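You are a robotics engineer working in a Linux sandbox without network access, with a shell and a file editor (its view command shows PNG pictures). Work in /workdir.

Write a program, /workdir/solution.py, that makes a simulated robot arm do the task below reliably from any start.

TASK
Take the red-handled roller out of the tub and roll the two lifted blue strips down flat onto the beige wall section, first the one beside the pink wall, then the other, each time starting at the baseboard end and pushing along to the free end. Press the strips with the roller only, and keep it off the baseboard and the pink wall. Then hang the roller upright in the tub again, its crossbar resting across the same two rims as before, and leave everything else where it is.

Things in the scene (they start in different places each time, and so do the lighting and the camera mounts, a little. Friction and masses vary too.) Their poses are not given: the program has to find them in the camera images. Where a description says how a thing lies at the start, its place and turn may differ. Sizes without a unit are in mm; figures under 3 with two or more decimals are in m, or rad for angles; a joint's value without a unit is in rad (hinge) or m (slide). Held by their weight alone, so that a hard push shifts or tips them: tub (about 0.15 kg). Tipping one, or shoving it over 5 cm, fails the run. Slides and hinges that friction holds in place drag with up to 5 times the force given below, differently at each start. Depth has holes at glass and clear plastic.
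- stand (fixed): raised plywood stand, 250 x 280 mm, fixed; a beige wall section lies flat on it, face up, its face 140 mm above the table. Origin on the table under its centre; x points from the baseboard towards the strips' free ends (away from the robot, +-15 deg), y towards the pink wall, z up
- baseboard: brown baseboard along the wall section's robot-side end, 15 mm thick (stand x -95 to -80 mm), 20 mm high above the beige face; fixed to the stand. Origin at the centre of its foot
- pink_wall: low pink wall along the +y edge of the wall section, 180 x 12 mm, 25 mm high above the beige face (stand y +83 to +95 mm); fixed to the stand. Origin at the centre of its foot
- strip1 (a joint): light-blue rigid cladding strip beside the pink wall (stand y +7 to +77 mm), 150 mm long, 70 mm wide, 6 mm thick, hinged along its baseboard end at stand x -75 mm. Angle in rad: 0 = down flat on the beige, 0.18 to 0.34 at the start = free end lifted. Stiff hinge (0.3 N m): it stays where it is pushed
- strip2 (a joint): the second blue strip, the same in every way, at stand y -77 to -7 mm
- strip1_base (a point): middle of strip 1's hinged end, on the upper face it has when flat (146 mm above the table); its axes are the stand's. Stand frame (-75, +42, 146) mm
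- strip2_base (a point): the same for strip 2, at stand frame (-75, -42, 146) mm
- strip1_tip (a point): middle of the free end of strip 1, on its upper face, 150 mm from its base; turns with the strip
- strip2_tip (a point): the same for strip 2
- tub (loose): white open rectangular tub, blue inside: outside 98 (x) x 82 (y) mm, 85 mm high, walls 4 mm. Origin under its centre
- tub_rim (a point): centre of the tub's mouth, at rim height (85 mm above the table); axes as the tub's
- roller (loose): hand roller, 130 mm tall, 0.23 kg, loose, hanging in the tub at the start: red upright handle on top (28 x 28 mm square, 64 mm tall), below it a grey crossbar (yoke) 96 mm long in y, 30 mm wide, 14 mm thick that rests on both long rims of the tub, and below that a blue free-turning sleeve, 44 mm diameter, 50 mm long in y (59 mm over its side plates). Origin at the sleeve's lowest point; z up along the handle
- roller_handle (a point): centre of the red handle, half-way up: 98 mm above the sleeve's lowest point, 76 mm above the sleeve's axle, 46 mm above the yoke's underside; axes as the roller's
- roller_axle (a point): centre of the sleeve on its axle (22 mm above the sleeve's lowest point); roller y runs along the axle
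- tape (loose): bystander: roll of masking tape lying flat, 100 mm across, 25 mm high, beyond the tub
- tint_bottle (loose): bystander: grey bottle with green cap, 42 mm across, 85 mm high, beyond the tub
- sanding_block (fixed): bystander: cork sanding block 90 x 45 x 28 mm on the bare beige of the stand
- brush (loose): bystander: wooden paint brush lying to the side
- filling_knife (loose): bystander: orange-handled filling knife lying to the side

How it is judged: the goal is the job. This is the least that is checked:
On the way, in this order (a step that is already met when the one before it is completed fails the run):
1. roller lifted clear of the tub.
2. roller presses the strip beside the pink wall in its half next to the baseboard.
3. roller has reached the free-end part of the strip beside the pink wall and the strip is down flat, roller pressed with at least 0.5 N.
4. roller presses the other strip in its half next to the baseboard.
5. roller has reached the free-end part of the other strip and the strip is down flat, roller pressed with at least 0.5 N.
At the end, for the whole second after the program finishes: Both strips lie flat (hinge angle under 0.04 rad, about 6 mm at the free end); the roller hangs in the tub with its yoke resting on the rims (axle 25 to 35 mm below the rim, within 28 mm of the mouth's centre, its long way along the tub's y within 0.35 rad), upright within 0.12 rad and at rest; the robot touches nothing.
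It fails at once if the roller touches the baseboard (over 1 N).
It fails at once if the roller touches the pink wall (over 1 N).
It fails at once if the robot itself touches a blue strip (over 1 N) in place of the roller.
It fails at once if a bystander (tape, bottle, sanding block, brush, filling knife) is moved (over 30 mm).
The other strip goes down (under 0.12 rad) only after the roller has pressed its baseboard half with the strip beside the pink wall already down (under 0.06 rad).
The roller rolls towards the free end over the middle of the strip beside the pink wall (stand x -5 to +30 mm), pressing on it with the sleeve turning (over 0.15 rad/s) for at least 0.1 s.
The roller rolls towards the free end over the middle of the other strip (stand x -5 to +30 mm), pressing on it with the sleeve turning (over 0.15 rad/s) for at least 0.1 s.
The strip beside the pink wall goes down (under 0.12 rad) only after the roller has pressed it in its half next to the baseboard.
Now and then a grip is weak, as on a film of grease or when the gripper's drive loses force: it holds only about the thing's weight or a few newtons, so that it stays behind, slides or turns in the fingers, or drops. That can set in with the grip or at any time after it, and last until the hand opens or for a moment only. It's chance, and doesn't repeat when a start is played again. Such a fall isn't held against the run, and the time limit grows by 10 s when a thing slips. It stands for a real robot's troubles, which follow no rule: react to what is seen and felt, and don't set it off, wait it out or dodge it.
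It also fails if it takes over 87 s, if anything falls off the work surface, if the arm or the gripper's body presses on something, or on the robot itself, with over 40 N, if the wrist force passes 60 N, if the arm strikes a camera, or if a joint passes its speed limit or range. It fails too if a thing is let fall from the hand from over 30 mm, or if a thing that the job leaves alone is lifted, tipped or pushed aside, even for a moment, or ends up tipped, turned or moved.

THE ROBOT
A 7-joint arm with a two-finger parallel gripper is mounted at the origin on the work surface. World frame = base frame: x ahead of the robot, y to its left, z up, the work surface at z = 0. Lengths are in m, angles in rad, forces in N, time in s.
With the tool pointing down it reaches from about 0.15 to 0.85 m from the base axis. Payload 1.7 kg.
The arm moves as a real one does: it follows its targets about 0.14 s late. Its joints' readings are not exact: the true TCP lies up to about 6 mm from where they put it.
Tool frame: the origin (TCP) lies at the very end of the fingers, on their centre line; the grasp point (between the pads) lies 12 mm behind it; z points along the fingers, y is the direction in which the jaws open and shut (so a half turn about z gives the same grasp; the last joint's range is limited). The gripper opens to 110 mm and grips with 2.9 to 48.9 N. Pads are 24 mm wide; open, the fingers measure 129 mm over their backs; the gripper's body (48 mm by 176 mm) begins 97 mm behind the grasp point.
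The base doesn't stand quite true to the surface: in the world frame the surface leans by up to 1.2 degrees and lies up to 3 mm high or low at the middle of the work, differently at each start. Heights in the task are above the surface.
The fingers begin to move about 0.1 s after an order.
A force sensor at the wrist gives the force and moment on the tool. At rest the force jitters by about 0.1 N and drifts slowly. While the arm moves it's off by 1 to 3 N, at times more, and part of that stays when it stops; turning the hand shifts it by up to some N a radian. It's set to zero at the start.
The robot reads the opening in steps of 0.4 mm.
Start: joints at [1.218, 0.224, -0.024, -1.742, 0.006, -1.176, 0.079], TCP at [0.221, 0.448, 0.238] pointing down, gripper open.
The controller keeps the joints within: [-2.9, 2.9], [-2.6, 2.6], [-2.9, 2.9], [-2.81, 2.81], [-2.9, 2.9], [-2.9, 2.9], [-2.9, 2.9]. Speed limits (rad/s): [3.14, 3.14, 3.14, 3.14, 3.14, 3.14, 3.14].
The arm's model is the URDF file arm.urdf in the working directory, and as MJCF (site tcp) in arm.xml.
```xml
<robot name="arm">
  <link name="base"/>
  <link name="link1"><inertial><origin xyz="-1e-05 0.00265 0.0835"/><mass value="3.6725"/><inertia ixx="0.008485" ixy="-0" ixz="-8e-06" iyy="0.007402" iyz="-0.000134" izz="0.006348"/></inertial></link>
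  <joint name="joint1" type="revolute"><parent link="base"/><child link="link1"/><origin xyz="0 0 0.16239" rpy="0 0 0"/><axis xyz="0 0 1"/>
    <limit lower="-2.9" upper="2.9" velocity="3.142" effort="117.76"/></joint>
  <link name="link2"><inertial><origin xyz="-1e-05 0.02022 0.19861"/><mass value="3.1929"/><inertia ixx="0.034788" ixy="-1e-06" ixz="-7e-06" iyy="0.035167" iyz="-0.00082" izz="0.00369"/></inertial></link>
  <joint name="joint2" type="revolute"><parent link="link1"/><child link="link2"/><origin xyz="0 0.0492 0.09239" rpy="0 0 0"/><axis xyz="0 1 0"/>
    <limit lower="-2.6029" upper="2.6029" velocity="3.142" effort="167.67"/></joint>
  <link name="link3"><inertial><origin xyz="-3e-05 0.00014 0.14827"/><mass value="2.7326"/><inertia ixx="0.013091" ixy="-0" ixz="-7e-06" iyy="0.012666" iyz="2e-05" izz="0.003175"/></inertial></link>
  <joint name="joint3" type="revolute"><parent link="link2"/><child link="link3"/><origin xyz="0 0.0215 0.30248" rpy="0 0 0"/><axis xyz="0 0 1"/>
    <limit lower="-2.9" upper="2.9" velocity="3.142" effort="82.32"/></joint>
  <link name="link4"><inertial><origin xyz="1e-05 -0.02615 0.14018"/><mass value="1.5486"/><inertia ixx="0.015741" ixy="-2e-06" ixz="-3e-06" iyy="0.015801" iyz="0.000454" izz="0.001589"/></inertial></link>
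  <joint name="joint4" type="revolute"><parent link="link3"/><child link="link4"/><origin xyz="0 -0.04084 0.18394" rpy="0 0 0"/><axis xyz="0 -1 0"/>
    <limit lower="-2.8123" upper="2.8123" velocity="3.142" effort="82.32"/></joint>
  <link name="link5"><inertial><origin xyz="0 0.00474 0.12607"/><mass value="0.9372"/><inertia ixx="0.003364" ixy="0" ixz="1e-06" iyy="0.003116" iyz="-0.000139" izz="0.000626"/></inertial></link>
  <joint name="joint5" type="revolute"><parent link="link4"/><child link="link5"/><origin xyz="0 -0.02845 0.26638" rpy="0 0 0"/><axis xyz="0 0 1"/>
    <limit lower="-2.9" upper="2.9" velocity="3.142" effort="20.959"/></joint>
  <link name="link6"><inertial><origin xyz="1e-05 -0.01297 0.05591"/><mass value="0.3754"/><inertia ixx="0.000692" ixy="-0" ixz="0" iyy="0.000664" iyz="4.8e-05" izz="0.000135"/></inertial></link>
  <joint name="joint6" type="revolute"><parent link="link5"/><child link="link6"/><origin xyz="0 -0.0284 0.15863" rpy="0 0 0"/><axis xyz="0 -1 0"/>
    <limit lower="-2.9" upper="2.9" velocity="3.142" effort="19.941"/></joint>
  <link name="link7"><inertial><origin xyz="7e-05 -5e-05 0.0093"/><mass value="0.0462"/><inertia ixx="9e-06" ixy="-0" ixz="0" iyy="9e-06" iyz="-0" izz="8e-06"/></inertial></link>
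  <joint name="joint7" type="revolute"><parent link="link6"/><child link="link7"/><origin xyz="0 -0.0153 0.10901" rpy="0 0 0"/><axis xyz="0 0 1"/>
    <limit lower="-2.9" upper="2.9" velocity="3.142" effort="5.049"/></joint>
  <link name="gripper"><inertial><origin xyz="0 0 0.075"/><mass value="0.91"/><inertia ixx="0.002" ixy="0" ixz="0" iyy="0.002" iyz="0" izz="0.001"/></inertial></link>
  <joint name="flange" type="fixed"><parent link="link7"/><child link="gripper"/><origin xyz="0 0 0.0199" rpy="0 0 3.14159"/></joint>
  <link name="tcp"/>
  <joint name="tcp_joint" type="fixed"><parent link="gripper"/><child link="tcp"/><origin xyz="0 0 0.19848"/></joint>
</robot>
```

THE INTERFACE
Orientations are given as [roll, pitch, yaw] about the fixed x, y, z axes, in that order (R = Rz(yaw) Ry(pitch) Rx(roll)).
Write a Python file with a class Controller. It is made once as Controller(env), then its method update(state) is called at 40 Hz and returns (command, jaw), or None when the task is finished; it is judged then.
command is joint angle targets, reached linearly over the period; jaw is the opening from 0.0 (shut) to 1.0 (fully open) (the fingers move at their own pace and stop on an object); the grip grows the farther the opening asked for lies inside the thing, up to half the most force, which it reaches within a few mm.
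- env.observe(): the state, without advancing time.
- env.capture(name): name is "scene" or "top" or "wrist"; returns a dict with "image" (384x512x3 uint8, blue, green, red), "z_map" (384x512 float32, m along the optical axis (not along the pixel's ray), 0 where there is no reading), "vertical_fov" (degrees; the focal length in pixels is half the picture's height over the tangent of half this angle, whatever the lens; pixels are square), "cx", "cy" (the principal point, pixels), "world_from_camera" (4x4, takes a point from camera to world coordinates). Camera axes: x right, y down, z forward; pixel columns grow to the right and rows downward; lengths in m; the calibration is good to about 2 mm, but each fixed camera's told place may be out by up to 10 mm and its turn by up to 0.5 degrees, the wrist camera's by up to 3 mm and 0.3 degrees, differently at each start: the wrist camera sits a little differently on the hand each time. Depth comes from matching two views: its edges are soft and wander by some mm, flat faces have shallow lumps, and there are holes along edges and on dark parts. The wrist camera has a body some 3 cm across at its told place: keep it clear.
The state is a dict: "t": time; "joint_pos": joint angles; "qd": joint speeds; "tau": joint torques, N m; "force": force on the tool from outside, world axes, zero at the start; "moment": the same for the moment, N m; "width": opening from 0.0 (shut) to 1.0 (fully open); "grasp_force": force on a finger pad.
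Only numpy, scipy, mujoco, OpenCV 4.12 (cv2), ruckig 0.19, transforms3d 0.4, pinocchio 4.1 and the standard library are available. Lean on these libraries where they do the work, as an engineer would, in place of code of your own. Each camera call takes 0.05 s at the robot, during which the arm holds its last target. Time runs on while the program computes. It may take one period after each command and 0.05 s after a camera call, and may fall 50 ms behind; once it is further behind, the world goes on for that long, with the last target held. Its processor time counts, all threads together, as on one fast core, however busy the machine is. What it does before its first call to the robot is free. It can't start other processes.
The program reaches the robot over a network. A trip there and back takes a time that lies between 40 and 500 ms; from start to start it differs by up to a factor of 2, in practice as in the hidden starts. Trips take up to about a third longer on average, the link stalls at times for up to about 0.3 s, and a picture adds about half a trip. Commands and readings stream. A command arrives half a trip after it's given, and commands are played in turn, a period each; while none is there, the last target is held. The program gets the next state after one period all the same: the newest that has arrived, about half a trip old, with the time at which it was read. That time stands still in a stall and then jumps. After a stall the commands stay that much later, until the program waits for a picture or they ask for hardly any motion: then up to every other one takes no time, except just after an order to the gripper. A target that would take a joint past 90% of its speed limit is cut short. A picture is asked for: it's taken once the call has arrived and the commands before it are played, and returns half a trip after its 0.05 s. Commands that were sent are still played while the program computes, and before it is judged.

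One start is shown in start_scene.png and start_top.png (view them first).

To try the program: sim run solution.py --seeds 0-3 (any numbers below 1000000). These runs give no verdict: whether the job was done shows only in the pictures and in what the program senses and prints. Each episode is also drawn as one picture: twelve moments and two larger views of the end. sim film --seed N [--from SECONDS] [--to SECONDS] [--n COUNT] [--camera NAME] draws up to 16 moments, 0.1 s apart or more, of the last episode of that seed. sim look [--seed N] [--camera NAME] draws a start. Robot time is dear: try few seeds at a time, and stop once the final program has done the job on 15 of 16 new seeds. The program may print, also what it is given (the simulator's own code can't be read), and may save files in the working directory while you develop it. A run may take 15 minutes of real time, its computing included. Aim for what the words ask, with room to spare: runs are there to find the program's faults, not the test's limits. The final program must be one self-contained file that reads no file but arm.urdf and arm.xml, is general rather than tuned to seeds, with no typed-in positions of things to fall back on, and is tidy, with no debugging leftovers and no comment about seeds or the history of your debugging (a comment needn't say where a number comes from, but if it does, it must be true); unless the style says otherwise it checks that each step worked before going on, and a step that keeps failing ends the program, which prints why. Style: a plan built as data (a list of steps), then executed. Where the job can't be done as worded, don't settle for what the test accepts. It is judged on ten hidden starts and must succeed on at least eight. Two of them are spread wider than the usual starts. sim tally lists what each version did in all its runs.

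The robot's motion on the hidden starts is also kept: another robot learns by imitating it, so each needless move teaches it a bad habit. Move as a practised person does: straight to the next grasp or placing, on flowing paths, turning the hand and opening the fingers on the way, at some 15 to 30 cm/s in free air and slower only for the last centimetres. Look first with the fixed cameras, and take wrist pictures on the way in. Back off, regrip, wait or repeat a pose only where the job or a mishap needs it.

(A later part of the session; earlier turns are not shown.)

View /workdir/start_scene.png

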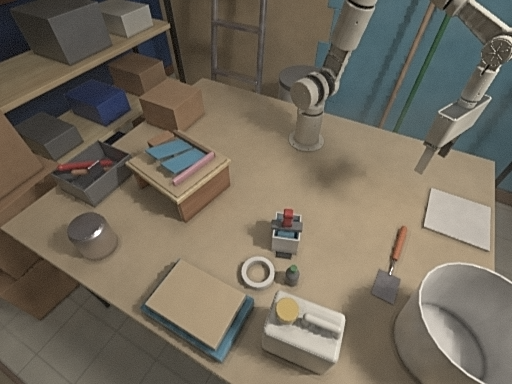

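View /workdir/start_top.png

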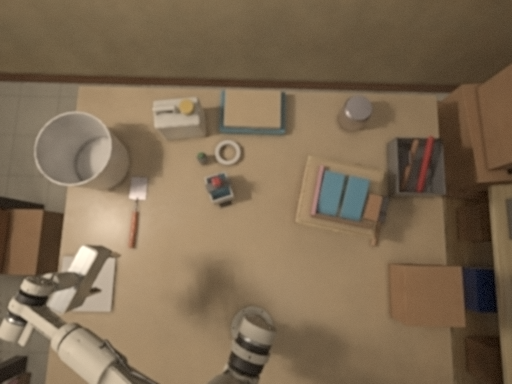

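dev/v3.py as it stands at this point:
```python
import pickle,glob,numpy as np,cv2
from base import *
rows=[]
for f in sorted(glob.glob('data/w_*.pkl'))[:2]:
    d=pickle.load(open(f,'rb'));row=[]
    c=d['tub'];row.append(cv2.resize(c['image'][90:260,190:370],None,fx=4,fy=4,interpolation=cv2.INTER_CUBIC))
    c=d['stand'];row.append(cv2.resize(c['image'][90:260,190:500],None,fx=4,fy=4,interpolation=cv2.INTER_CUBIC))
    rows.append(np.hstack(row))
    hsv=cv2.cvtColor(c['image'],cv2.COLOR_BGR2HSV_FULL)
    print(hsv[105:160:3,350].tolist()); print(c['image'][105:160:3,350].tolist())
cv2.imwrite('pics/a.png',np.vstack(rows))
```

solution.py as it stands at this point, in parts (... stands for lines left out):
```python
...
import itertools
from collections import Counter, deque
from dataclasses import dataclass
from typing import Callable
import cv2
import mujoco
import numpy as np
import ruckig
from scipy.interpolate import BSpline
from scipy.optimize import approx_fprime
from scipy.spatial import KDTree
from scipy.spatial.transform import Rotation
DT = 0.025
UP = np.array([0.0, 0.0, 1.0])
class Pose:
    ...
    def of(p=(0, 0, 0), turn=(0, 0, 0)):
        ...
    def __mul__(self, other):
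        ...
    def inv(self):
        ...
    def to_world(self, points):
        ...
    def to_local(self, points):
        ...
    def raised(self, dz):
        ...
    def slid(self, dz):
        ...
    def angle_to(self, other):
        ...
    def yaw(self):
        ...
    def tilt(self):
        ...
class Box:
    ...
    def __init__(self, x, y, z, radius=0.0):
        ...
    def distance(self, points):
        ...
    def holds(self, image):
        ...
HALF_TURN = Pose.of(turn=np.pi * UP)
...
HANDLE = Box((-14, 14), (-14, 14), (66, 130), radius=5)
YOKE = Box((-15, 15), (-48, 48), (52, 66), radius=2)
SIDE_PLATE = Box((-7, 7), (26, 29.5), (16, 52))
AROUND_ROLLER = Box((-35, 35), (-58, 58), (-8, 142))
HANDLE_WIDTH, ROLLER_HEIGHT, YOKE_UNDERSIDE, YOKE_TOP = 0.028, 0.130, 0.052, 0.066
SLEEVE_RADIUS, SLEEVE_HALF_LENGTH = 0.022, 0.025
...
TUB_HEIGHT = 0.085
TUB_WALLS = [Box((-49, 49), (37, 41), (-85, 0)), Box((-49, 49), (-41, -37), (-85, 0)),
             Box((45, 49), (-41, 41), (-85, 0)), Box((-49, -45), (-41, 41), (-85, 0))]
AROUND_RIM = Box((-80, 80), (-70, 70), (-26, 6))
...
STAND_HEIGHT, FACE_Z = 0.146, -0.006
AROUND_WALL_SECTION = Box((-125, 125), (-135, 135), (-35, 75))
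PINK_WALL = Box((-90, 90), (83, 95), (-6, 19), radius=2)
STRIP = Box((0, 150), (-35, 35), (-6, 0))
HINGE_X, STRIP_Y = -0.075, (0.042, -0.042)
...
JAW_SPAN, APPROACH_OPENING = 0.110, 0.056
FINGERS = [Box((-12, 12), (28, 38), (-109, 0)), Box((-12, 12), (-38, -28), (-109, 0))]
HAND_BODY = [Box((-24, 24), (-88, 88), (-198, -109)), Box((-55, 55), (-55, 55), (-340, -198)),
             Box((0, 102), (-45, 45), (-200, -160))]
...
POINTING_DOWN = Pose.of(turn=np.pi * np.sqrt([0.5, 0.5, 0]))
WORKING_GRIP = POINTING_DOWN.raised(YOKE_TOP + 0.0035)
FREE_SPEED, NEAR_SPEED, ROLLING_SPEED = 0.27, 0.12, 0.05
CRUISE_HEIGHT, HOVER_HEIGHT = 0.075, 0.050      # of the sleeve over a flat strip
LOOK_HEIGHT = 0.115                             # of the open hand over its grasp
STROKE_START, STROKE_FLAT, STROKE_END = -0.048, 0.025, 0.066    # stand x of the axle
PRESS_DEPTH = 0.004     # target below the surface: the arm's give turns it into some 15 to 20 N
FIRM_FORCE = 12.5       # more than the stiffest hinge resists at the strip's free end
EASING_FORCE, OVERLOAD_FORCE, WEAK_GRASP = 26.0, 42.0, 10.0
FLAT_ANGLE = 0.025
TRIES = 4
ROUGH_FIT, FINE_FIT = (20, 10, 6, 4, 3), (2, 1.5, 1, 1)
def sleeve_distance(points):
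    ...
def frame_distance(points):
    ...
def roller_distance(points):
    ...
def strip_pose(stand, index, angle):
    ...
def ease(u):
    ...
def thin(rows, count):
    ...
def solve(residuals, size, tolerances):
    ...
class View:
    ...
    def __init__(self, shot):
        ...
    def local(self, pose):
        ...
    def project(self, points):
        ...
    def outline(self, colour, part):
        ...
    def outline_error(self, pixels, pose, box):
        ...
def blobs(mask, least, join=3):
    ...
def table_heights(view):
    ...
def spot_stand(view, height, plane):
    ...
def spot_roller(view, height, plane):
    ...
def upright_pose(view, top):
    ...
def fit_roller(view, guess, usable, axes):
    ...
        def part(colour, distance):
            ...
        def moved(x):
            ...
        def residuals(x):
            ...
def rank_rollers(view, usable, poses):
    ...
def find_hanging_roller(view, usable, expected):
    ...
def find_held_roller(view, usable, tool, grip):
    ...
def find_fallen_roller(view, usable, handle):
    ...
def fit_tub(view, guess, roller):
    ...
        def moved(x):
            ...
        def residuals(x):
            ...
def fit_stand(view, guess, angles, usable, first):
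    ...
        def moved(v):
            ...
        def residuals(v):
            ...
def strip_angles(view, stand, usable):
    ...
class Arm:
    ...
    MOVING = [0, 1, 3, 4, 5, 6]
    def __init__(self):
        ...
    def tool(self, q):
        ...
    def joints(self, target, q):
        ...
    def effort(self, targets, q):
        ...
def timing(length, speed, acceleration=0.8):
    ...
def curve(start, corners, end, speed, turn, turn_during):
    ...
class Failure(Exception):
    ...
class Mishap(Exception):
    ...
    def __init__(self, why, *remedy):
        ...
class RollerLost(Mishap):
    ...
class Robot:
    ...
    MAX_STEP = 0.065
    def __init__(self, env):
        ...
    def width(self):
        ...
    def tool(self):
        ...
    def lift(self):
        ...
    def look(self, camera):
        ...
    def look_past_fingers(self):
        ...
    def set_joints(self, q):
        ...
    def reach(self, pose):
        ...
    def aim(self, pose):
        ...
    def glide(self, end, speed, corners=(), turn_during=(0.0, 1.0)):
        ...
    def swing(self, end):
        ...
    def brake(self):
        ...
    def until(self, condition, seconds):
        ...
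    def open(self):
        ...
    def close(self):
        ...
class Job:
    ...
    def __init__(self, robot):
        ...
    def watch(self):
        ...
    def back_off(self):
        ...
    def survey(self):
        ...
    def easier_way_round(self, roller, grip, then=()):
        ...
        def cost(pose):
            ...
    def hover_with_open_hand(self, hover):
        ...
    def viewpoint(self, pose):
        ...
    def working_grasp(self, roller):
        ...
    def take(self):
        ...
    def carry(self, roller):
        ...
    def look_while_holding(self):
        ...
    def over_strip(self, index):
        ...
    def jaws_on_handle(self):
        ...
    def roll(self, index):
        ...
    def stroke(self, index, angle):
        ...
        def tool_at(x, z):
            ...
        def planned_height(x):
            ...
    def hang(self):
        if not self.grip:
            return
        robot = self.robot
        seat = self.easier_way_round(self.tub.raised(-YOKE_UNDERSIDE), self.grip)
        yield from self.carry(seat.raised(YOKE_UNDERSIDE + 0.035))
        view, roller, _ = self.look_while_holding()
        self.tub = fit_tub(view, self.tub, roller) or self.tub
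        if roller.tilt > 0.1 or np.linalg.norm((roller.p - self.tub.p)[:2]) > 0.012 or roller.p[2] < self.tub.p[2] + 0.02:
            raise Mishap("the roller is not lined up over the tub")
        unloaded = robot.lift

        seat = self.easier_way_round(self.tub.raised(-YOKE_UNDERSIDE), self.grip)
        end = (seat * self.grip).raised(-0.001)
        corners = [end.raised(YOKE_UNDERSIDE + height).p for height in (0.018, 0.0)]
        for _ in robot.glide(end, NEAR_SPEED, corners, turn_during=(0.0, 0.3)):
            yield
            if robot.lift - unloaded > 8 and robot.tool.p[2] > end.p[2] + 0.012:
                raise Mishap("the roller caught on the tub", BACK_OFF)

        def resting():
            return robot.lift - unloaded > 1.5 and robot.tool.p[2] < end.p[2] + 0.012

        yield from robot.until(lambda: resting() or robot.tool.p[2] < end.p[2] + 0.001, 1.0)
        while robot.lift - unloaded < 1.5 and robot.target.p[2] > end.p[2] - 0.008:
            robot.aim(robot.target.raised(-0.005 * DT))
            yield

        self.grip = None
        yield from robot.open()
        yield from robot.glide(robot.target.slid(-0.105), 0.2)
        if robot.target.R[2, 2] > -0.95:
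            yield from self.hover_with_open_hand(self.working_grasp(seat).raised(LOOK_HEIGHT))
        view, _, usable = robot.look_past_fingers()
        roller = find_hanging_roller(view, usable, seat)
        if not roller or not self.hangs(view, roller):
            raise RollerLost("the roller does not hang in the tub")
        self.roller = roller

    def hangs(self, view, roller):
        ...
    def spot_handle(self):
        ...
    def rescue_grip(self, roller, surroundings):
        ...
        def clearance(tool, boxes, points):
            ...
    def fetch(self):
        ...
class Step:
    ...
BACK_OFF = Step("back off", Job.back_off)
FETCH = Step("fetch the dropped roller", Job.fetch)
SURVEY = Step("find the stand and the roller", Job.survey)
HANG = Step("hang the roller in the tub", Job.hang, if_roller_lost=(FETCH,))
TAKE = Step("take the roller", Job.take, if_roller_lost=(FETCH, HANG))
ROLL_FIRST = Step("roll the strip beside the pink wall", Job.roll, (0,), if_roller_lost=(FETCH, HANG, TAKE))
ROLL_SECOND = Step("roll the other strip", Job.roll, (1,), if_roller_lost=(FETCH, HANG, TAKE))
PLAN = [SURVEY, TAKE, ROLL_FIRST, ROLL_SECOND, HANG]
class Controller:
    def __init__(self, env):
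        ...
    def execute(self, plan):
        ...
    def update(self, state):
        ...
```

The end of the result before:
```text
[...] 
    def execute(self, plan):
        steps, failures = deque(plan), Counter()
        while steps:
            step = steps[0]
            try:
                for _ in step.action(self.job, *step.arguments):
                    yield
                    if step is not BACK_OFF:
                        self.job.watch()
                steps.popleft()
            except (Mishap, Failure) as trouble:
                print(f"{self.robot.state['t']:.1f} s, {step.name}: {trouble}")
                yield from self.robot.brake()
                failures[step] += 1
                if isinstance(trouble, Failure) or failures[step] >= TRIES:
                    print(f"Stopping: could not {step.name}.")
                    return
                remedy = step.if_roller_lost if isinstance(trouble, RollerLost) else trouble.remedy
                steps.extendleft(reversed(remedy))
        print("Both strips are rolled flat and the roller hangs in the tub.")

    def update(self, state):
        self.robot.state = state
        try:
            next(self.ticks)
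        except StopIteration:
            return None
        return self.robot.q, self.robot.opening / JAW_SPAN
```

```bash
cd /workdir; python - <<'E'
s=open('solution.py').read()
a='''        if roller.tilt > 0.1 or np.linalg.norm((roller.p - self.tub.p)[:2]) > 0.012 or roller.p[2] < self.tub.p[2] + 0.02:
'''
assert a in s
s=s.replace(a,'''        x, y, z = self.tub.to_local(roller.p)
        if roller.tilt > 0.1 or np.hypot(x, y) > 0.012 or z < 0.02:
''')
open('solution.py','w').write(s)
E
sim run solution.py --seeds 200-207
```

```text
seed 200: ran (24.77 s, 0.23 s of it while the program computed)
  peaks (forces smoothed over 0.04 s; joint_speed as a share of its limit): {'wrist_N': 18.5, 'joint_speed': 0.32}
  printed:
    Strip 1 rolled down from 0.22 rad to a firm stop (14 N).
    Strip 2 rolled down from 0.33 rad to a firm stop (18 N).
    Both strips are rolled flat and the roller hangs in the tub.
seed 201: ran (22.86 s, 0.23 s of it while the program computed)
  peaks (forces smoothed over 0.04 s; joint_speed as a share of its limit): {'wrist_N': 19.07, 'joint_speed': 0.33}
  printed:
    Strip 1 rolled down from 0.29 rad to a firm stop (17 N).
    Strip 2 rolled down from 0.24 rad to a firm stop (16 N).
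    Both strips are rolled flat and the roller hangs in the tub.
seed 202: ran (24.92 s, 0.16 s of it while the program computed)
  peaks (forces smoothed over 0.04 s; joint_speed as a share of its limit): {'wrist_N': 16.69, 'joint_speed': 0.33}
  printed:
    Strip 1 rolled down from 0.18 rad to a firm stop (15 N).
    Strip 2 rolled down from 0.18 rad to a firm stop (18 N).
    Both strips are rolled flat and the roller hangs in the tub.
seed 203: ran (24.09 s, 0.12 s of it while the program computed)
  peaks (forces smoothed over 0.04 s; joint_speed as a share of its limit): {'wrist_N': 18.06, 'joint_speed': 0.29}
  printed:
    Strip 1 rolled down from 0.22 rad to a firm stop (19 N).
    Strip 2 rolled down from 0.18 rad to a firm stop (17 N).
    Both strips are rolled flat and the roller hangs in the tub.
seed 204: ran (23.64 s, 0.33 s of it while the program computed)
  peaks (forces smoothed over 0.04 s; joint_speed as a share of its limit): {'wrist_N': 17.49, 'joint_speed': 0.24}
  printed:
    Strip 1 rolled down from 0.28 rad to a firm stop (15 N).
    Strip 2 rolled down from 0.30 rad to a firm stop (19 N).
    Both strips are rolled flat and the roller hangs in the tub.
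seed 205: ran (23.97 s, 0.19 s of it while the program computed)
  peaks (forces smoothed over 0.04 s; joint_speed as a share of its limit): {'wrist_N': 19.73, 'joint_speed': 0.24}
  printed:
    Strip 1 rolled down from 0.19 rad to a firm stop (19 N).
    Strip 2 rolled down from 0.19 rad to a firm stop (18 N).
    Both strips are rolled flat and the roller hangs in the tub.
seed 206: ran (23.42 s, 0.33 s of it while the program computed)
  peaks (forces smoothed over 0.04 s; joint_speed as a share of its limit): {'wrist_N': 20.68, 'joint_speed': 0.21}
  printed:
    Strip 1 rolled down from 0.21 rad to a firm stop (19 N).
    Strip 2 rolled down from 0.23 rad to a firm stop (17 N).
    Both strips are rolled flat and the roller hangs in the tub.
seed 207: ran (23.54 s, 0.29 s of it while the program computed)
  peaks (forces smoothed over 0.04 s; joint_speed as a share of its limit): {'wrist_N': 17.41, 'joint_speed': 0.25}
  printed:
    Strip 1 rolled down from 0.22 rad to a firm stop (16 N).
    Strip 2 rolled down from 0.21 rad to a firm stop (19 N).
    Both strips are rolled flat and the roller hangs in the tub.
seed 200 drawn, picture: /workdir/pics/film_62_200.png
seed 201 drawn, picture: /workdir/pics/film_62_201.png
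seed 202 drawn, picture: /workdir/pics/film_62_202.png
seed 203 drawn, picture: /workdir/pics/film_62_203.png
seed 204 drawn, picture: /workdir/pics/film_62_204.png
seed 205 drawn, picture: /workdir/pics/film_62_205.png
seed 206 drawn, picture: /workdir/pics/film_62_206.png
seed 207 drawn, picture: /workdir/pics/film_62_207.png
8 run
```

```bash
cd /workdir; sim run solution.py --seeds 208-215 | grep -v drawn; python - <<'E'
import cv2,glob,numpy as np
T=[]
for s in range(200,216):
    im=cv2.imread(sorted(glob.glob(f'pics/film_*_{s}.png'))[-1])
    a=cv2.resize(im[450:675,900:1200][30:200,30:270],(300,212),interpolation=cv2.INTER_CUBIC);b=cv2.resize(im[770:1000,220:460],(212,212))
    t=np.hstack([a,b]);cv2.putText(t,str(s),(5,20),0,.7,(0,255,255),2);T.append(t)
cv2.imwrite('pics/a.png',np.vstack([np.hstack(T[i:i+4]) for i in range(0,16,4)]))
E
```

View /workdir/pics/a.png

```text
seed 208: ran (23.87 s, 0.23 s of it while the program computed)
  peaks (forces smoothed over 0.04 s; joint_speed as a share of its limit): {'wrist_N': 14.92, 'joint_speed': 0.37}
  printed:
    Strip 1 rolled down from 0.33 rad to a firm stop (16 N).
    Strip 2 rolled down from 0.30 rad to a firm stop (15 N).
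    Both strips are rolled flat and the roller hangs in the tub.
seed 209: ran (21.71 s, 0.17 s of it while the program computed)
  peaks (forces smoothed over 0.04 s; joint_speed as a share of its limit): {'wrist_N': 17.31, 'joint_speed': 0.34}
  printed:
    Strip 1 rolled down from 0.26 rad to a firm stop (18 N).
    Strip 2 rolled down from 0.33 rad to a firm stop (18 N).
    Both strips are rolled flat and the roller hangs in the tub.
seed 210: ran (23.77 s, 0.37 s of it while the program computed)
  peaks (forces smoothed over 0.04 s; joint_speed as a share of its limit): {'wrist_N': 19.75, 'joint_speed': 0.34}
  printed:
    Strip 1 rolled down from 0.19 rad to a firm stop (21 N).
    Strip 2 rolled down from 0.29 rad to a firm stop (19 N).
    Both strips are rolled flat and the roller hangs in the tub.
seed 211: ran (22.44 s, 0.21 s of it while the program computed)
  peaks (forces smoothed over 0.04 s; joint_speed as a share of its limit): {'wrist_N': 16.63, 'joint_speed': 0.29}
  printed:
    Strip 1 rolled down from 0.33 rad to a firm stop (16 N).
    Strip 2 rolled down from 0.20 rad to a firm stop (17 N).
    Both strips are rolled flat and the roller hangs in the tub.
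seed 212: ran (24.6 s, 0.32 s of it while the program computed)
  peaks (forces smoothed over 0.04 s; joint_speed as a share of its limit): {'wrist_N': 19.06, 'joint_speed': 0.34}
  printed:
    Strip 1 rolled down from 0.26 rad to a firm stop (16 N).
    Strip 2 rolled down from 0.21 rad to a firm stop (17 N).
    Both strips are rolled flat and the roller hangs in the tub.
seed 213: ran (22.72 s, 0.28 s of it while the program computed)
  peaks (forces smoothed over 0.04 s; joint_speed as a share of its limit): {'wrist_N': 15.89, 'joint_speed': 0.27}
  printed:
    Strip 1 rolled down from 0.24 rad to a firm stop (16 N).
    Strip 2 rolled down from 0.30 rad to a firm stop (18 N).
    Both strips are rolled flat and the roller hangs in the tub.
seed 214: ran (31.54 s, 0.34 s of it while the program computed)
  peaks (forces smoothed over 0.04 s; joint_speed as a share of its limit): {'wrist_N': 14.84, 'joint_speed': 0.24}
  printed:
    7.2 s, roll the strip beside the pink wall: the roller slipped out of the fingers
    Strip 1 rolled down from 0.24 rad to a firm stop (13 N).
    Strip 2 rolled down from 0.24 rad to a firm stop (17 N).
    Both strips are rolled flat and the roller hangs in the tub.
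seed 215: ran (26.58 s, 0.4 s of it while the program computed)
  peaks (forces smoothed over 0.04 s; joint_speed as a share of its limit): {'wrist_N': 14.77, 'joint_speed': 0.34}
  printed:
    Strip 1 rolled down from 0.24 rad to a firm stop (14 N).
    Strip 2 rolled down from 0.29 rad to a firm stop (13 N).
    Both strips are rolled flat and the roller hangs in the tub.
8 run
```

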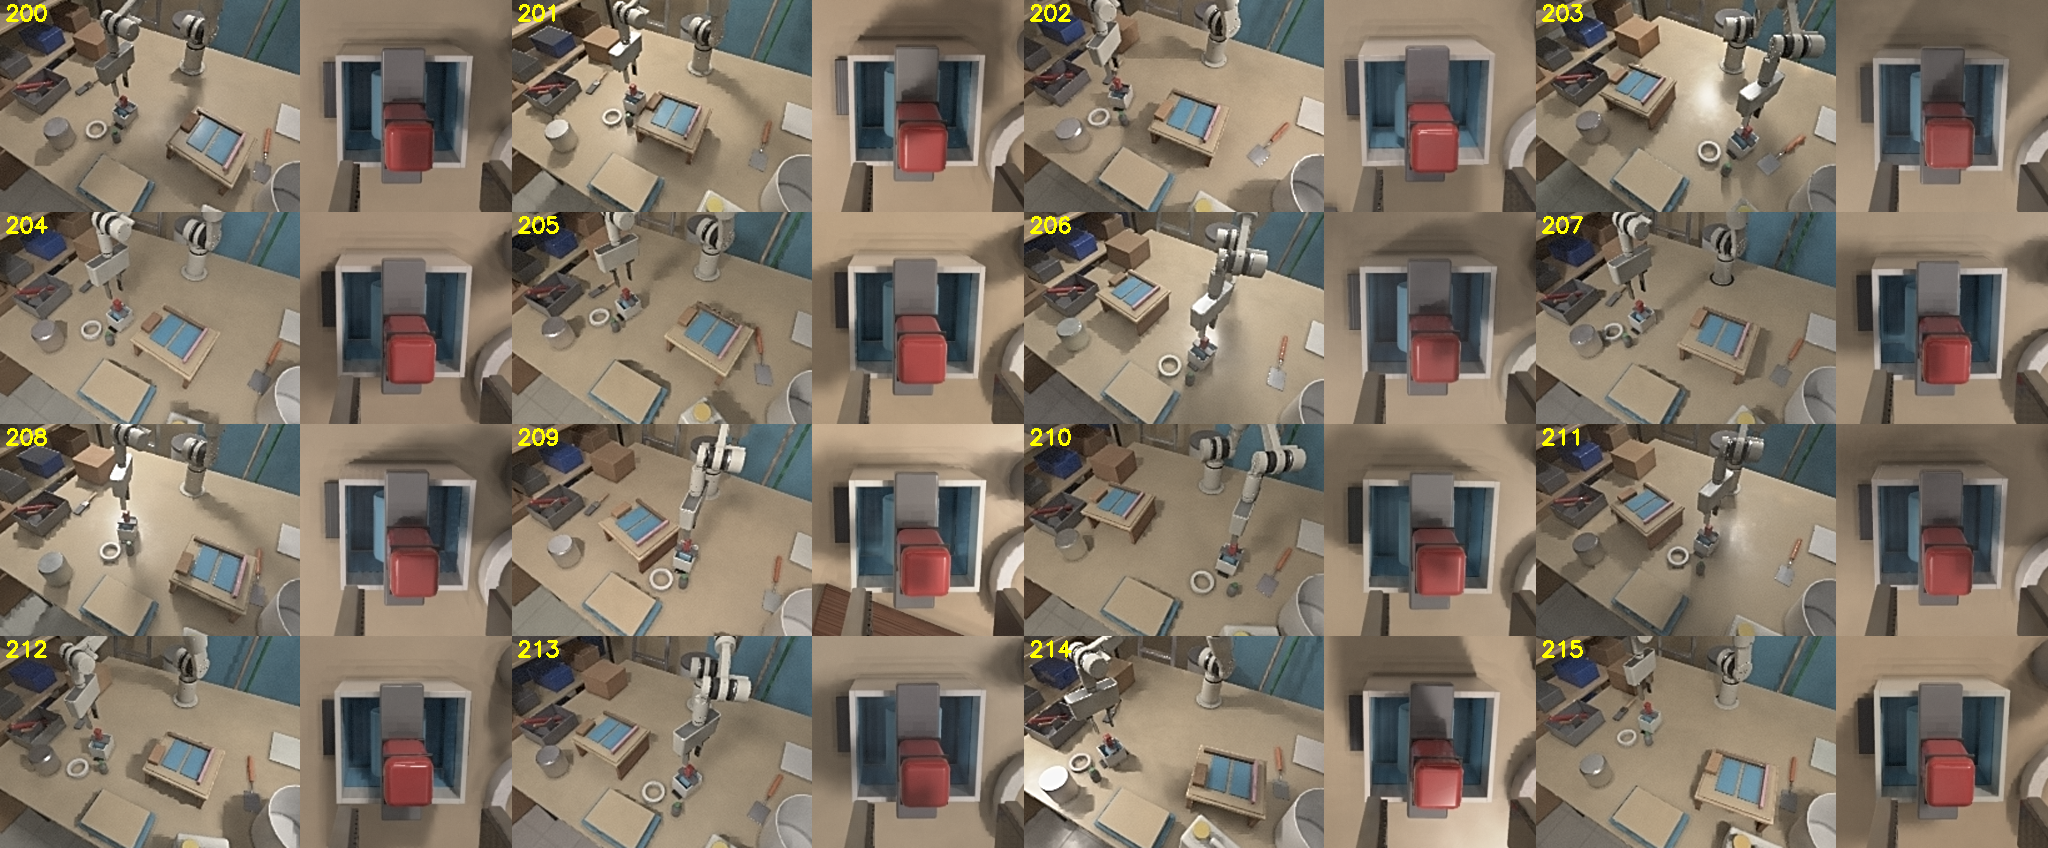

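```bash
cd /workdir; sim film --seed 214 --from 5 --to 12.5 --n 16; sim tally; grep -n -i "seed\|debug" solution.py; wc -l solution.py
```

```text
picture: /workdir/pics/part_2_214.png
versions 1-1: 6 runs
version 2, dev/e1.py: 3 runs, on seeds 0-2; peak wrist force 1 N, highest fall 0 mm, largest shift of a thing to be left alone 0 mm
version 3, dev/e2.py: 3 runs, on seeds 0-2; peak wrist force 26 N, highest fall 0 mm, largest shift of a thing to be left alone 0 mm
version 4, dev/run.py: 3 runs, on seeds 0-2; peak wrist force 18 N, highest fall 0 mm, largest shift of a thing to be left alone 0 mm
version 5, dev/run.py: 8 runs, on seeds 2-9; peak wrist force 20 N, highest fall 0 mm, largest shift of a thing to be left alone 0 mm
version 6, dev/ia.py: 1 runs, on seeds 10; peak wrist force 21 N, highest fall 0 mm, largest shift of a thing to be left alone 0 mm
version 7, dev/ib.py: 2 runs, on seeds 5-6; peak wrist force 19 N, highest fall 168 mm, largest shift of a thing to be left alone 0 mm
version 8, dev/ic.py: 1 runs, on seeds 11; peak wrist force 36 N, highest fall 5 mm, largest shift of a thing to be left alone 0 mm
version 9, dev/ib.py: 1 runs, on seeds 6; peak wrist force 4 N, highest fall 168 mm, largest shift of a thing to be left alone 0 mm
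version 10, dev/id.py: 1 runs, on seeds 12; peak wrist force 18 N, highest fall 22 mm, largest shift of a thing to be left alone 0 mm
version 11, dev/ie.py: 1 runs, on seeds 13; peak wrist force 18 N, highest fall 16 mm, largest shift of a thing to be left alone 0 mm
version 12, dev/sv.py: 24 runs, on seeds 100-123; peak wrist force 0 N, highest fall 0 mm, largest shift of a thing to be left alone 0 mm
version 13, solution.py as it stands: 16 runs, on seeds 200-215; peak wrist force 21 N, highest fall 0 mm, largest shift of a thing to be left alone 0 mm
1050 solution.py
```

View /workdir/pics/part_2_214.png

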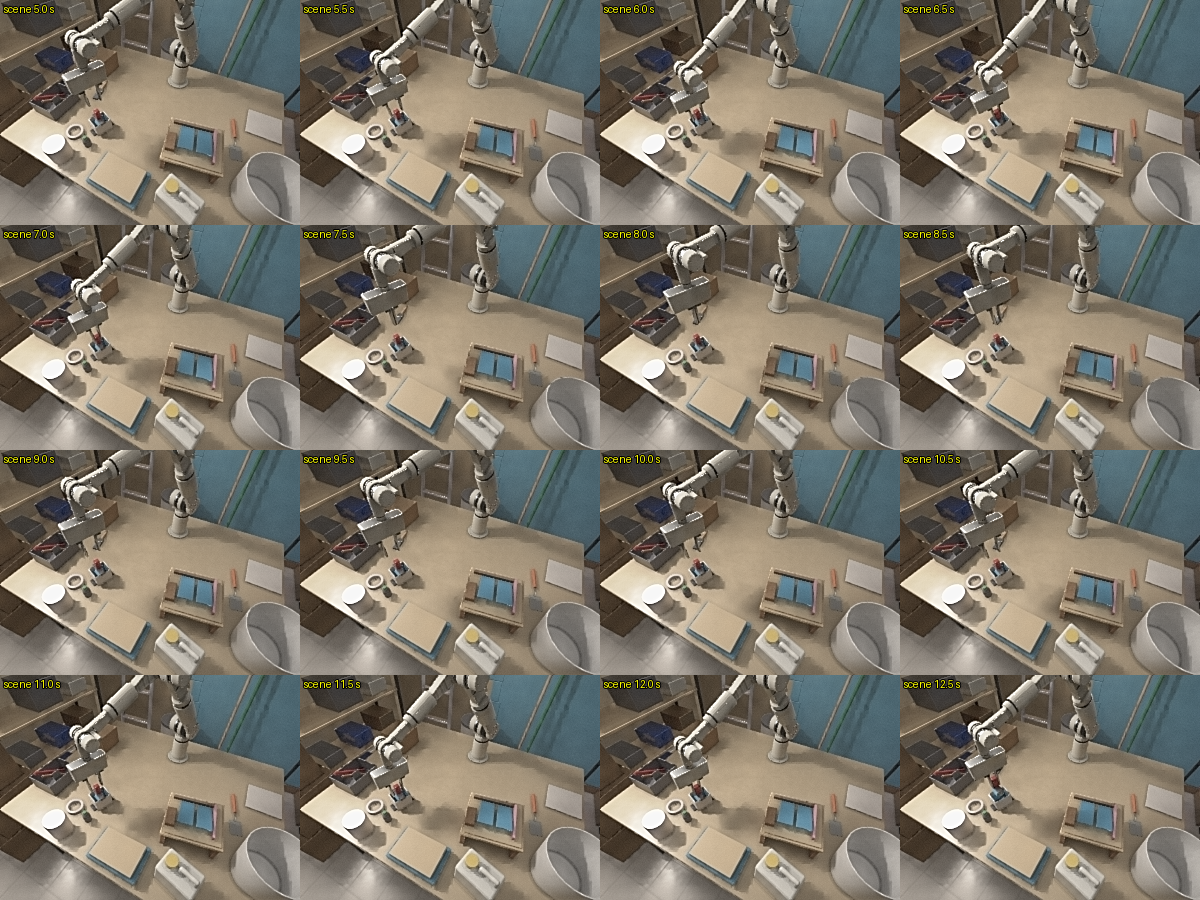

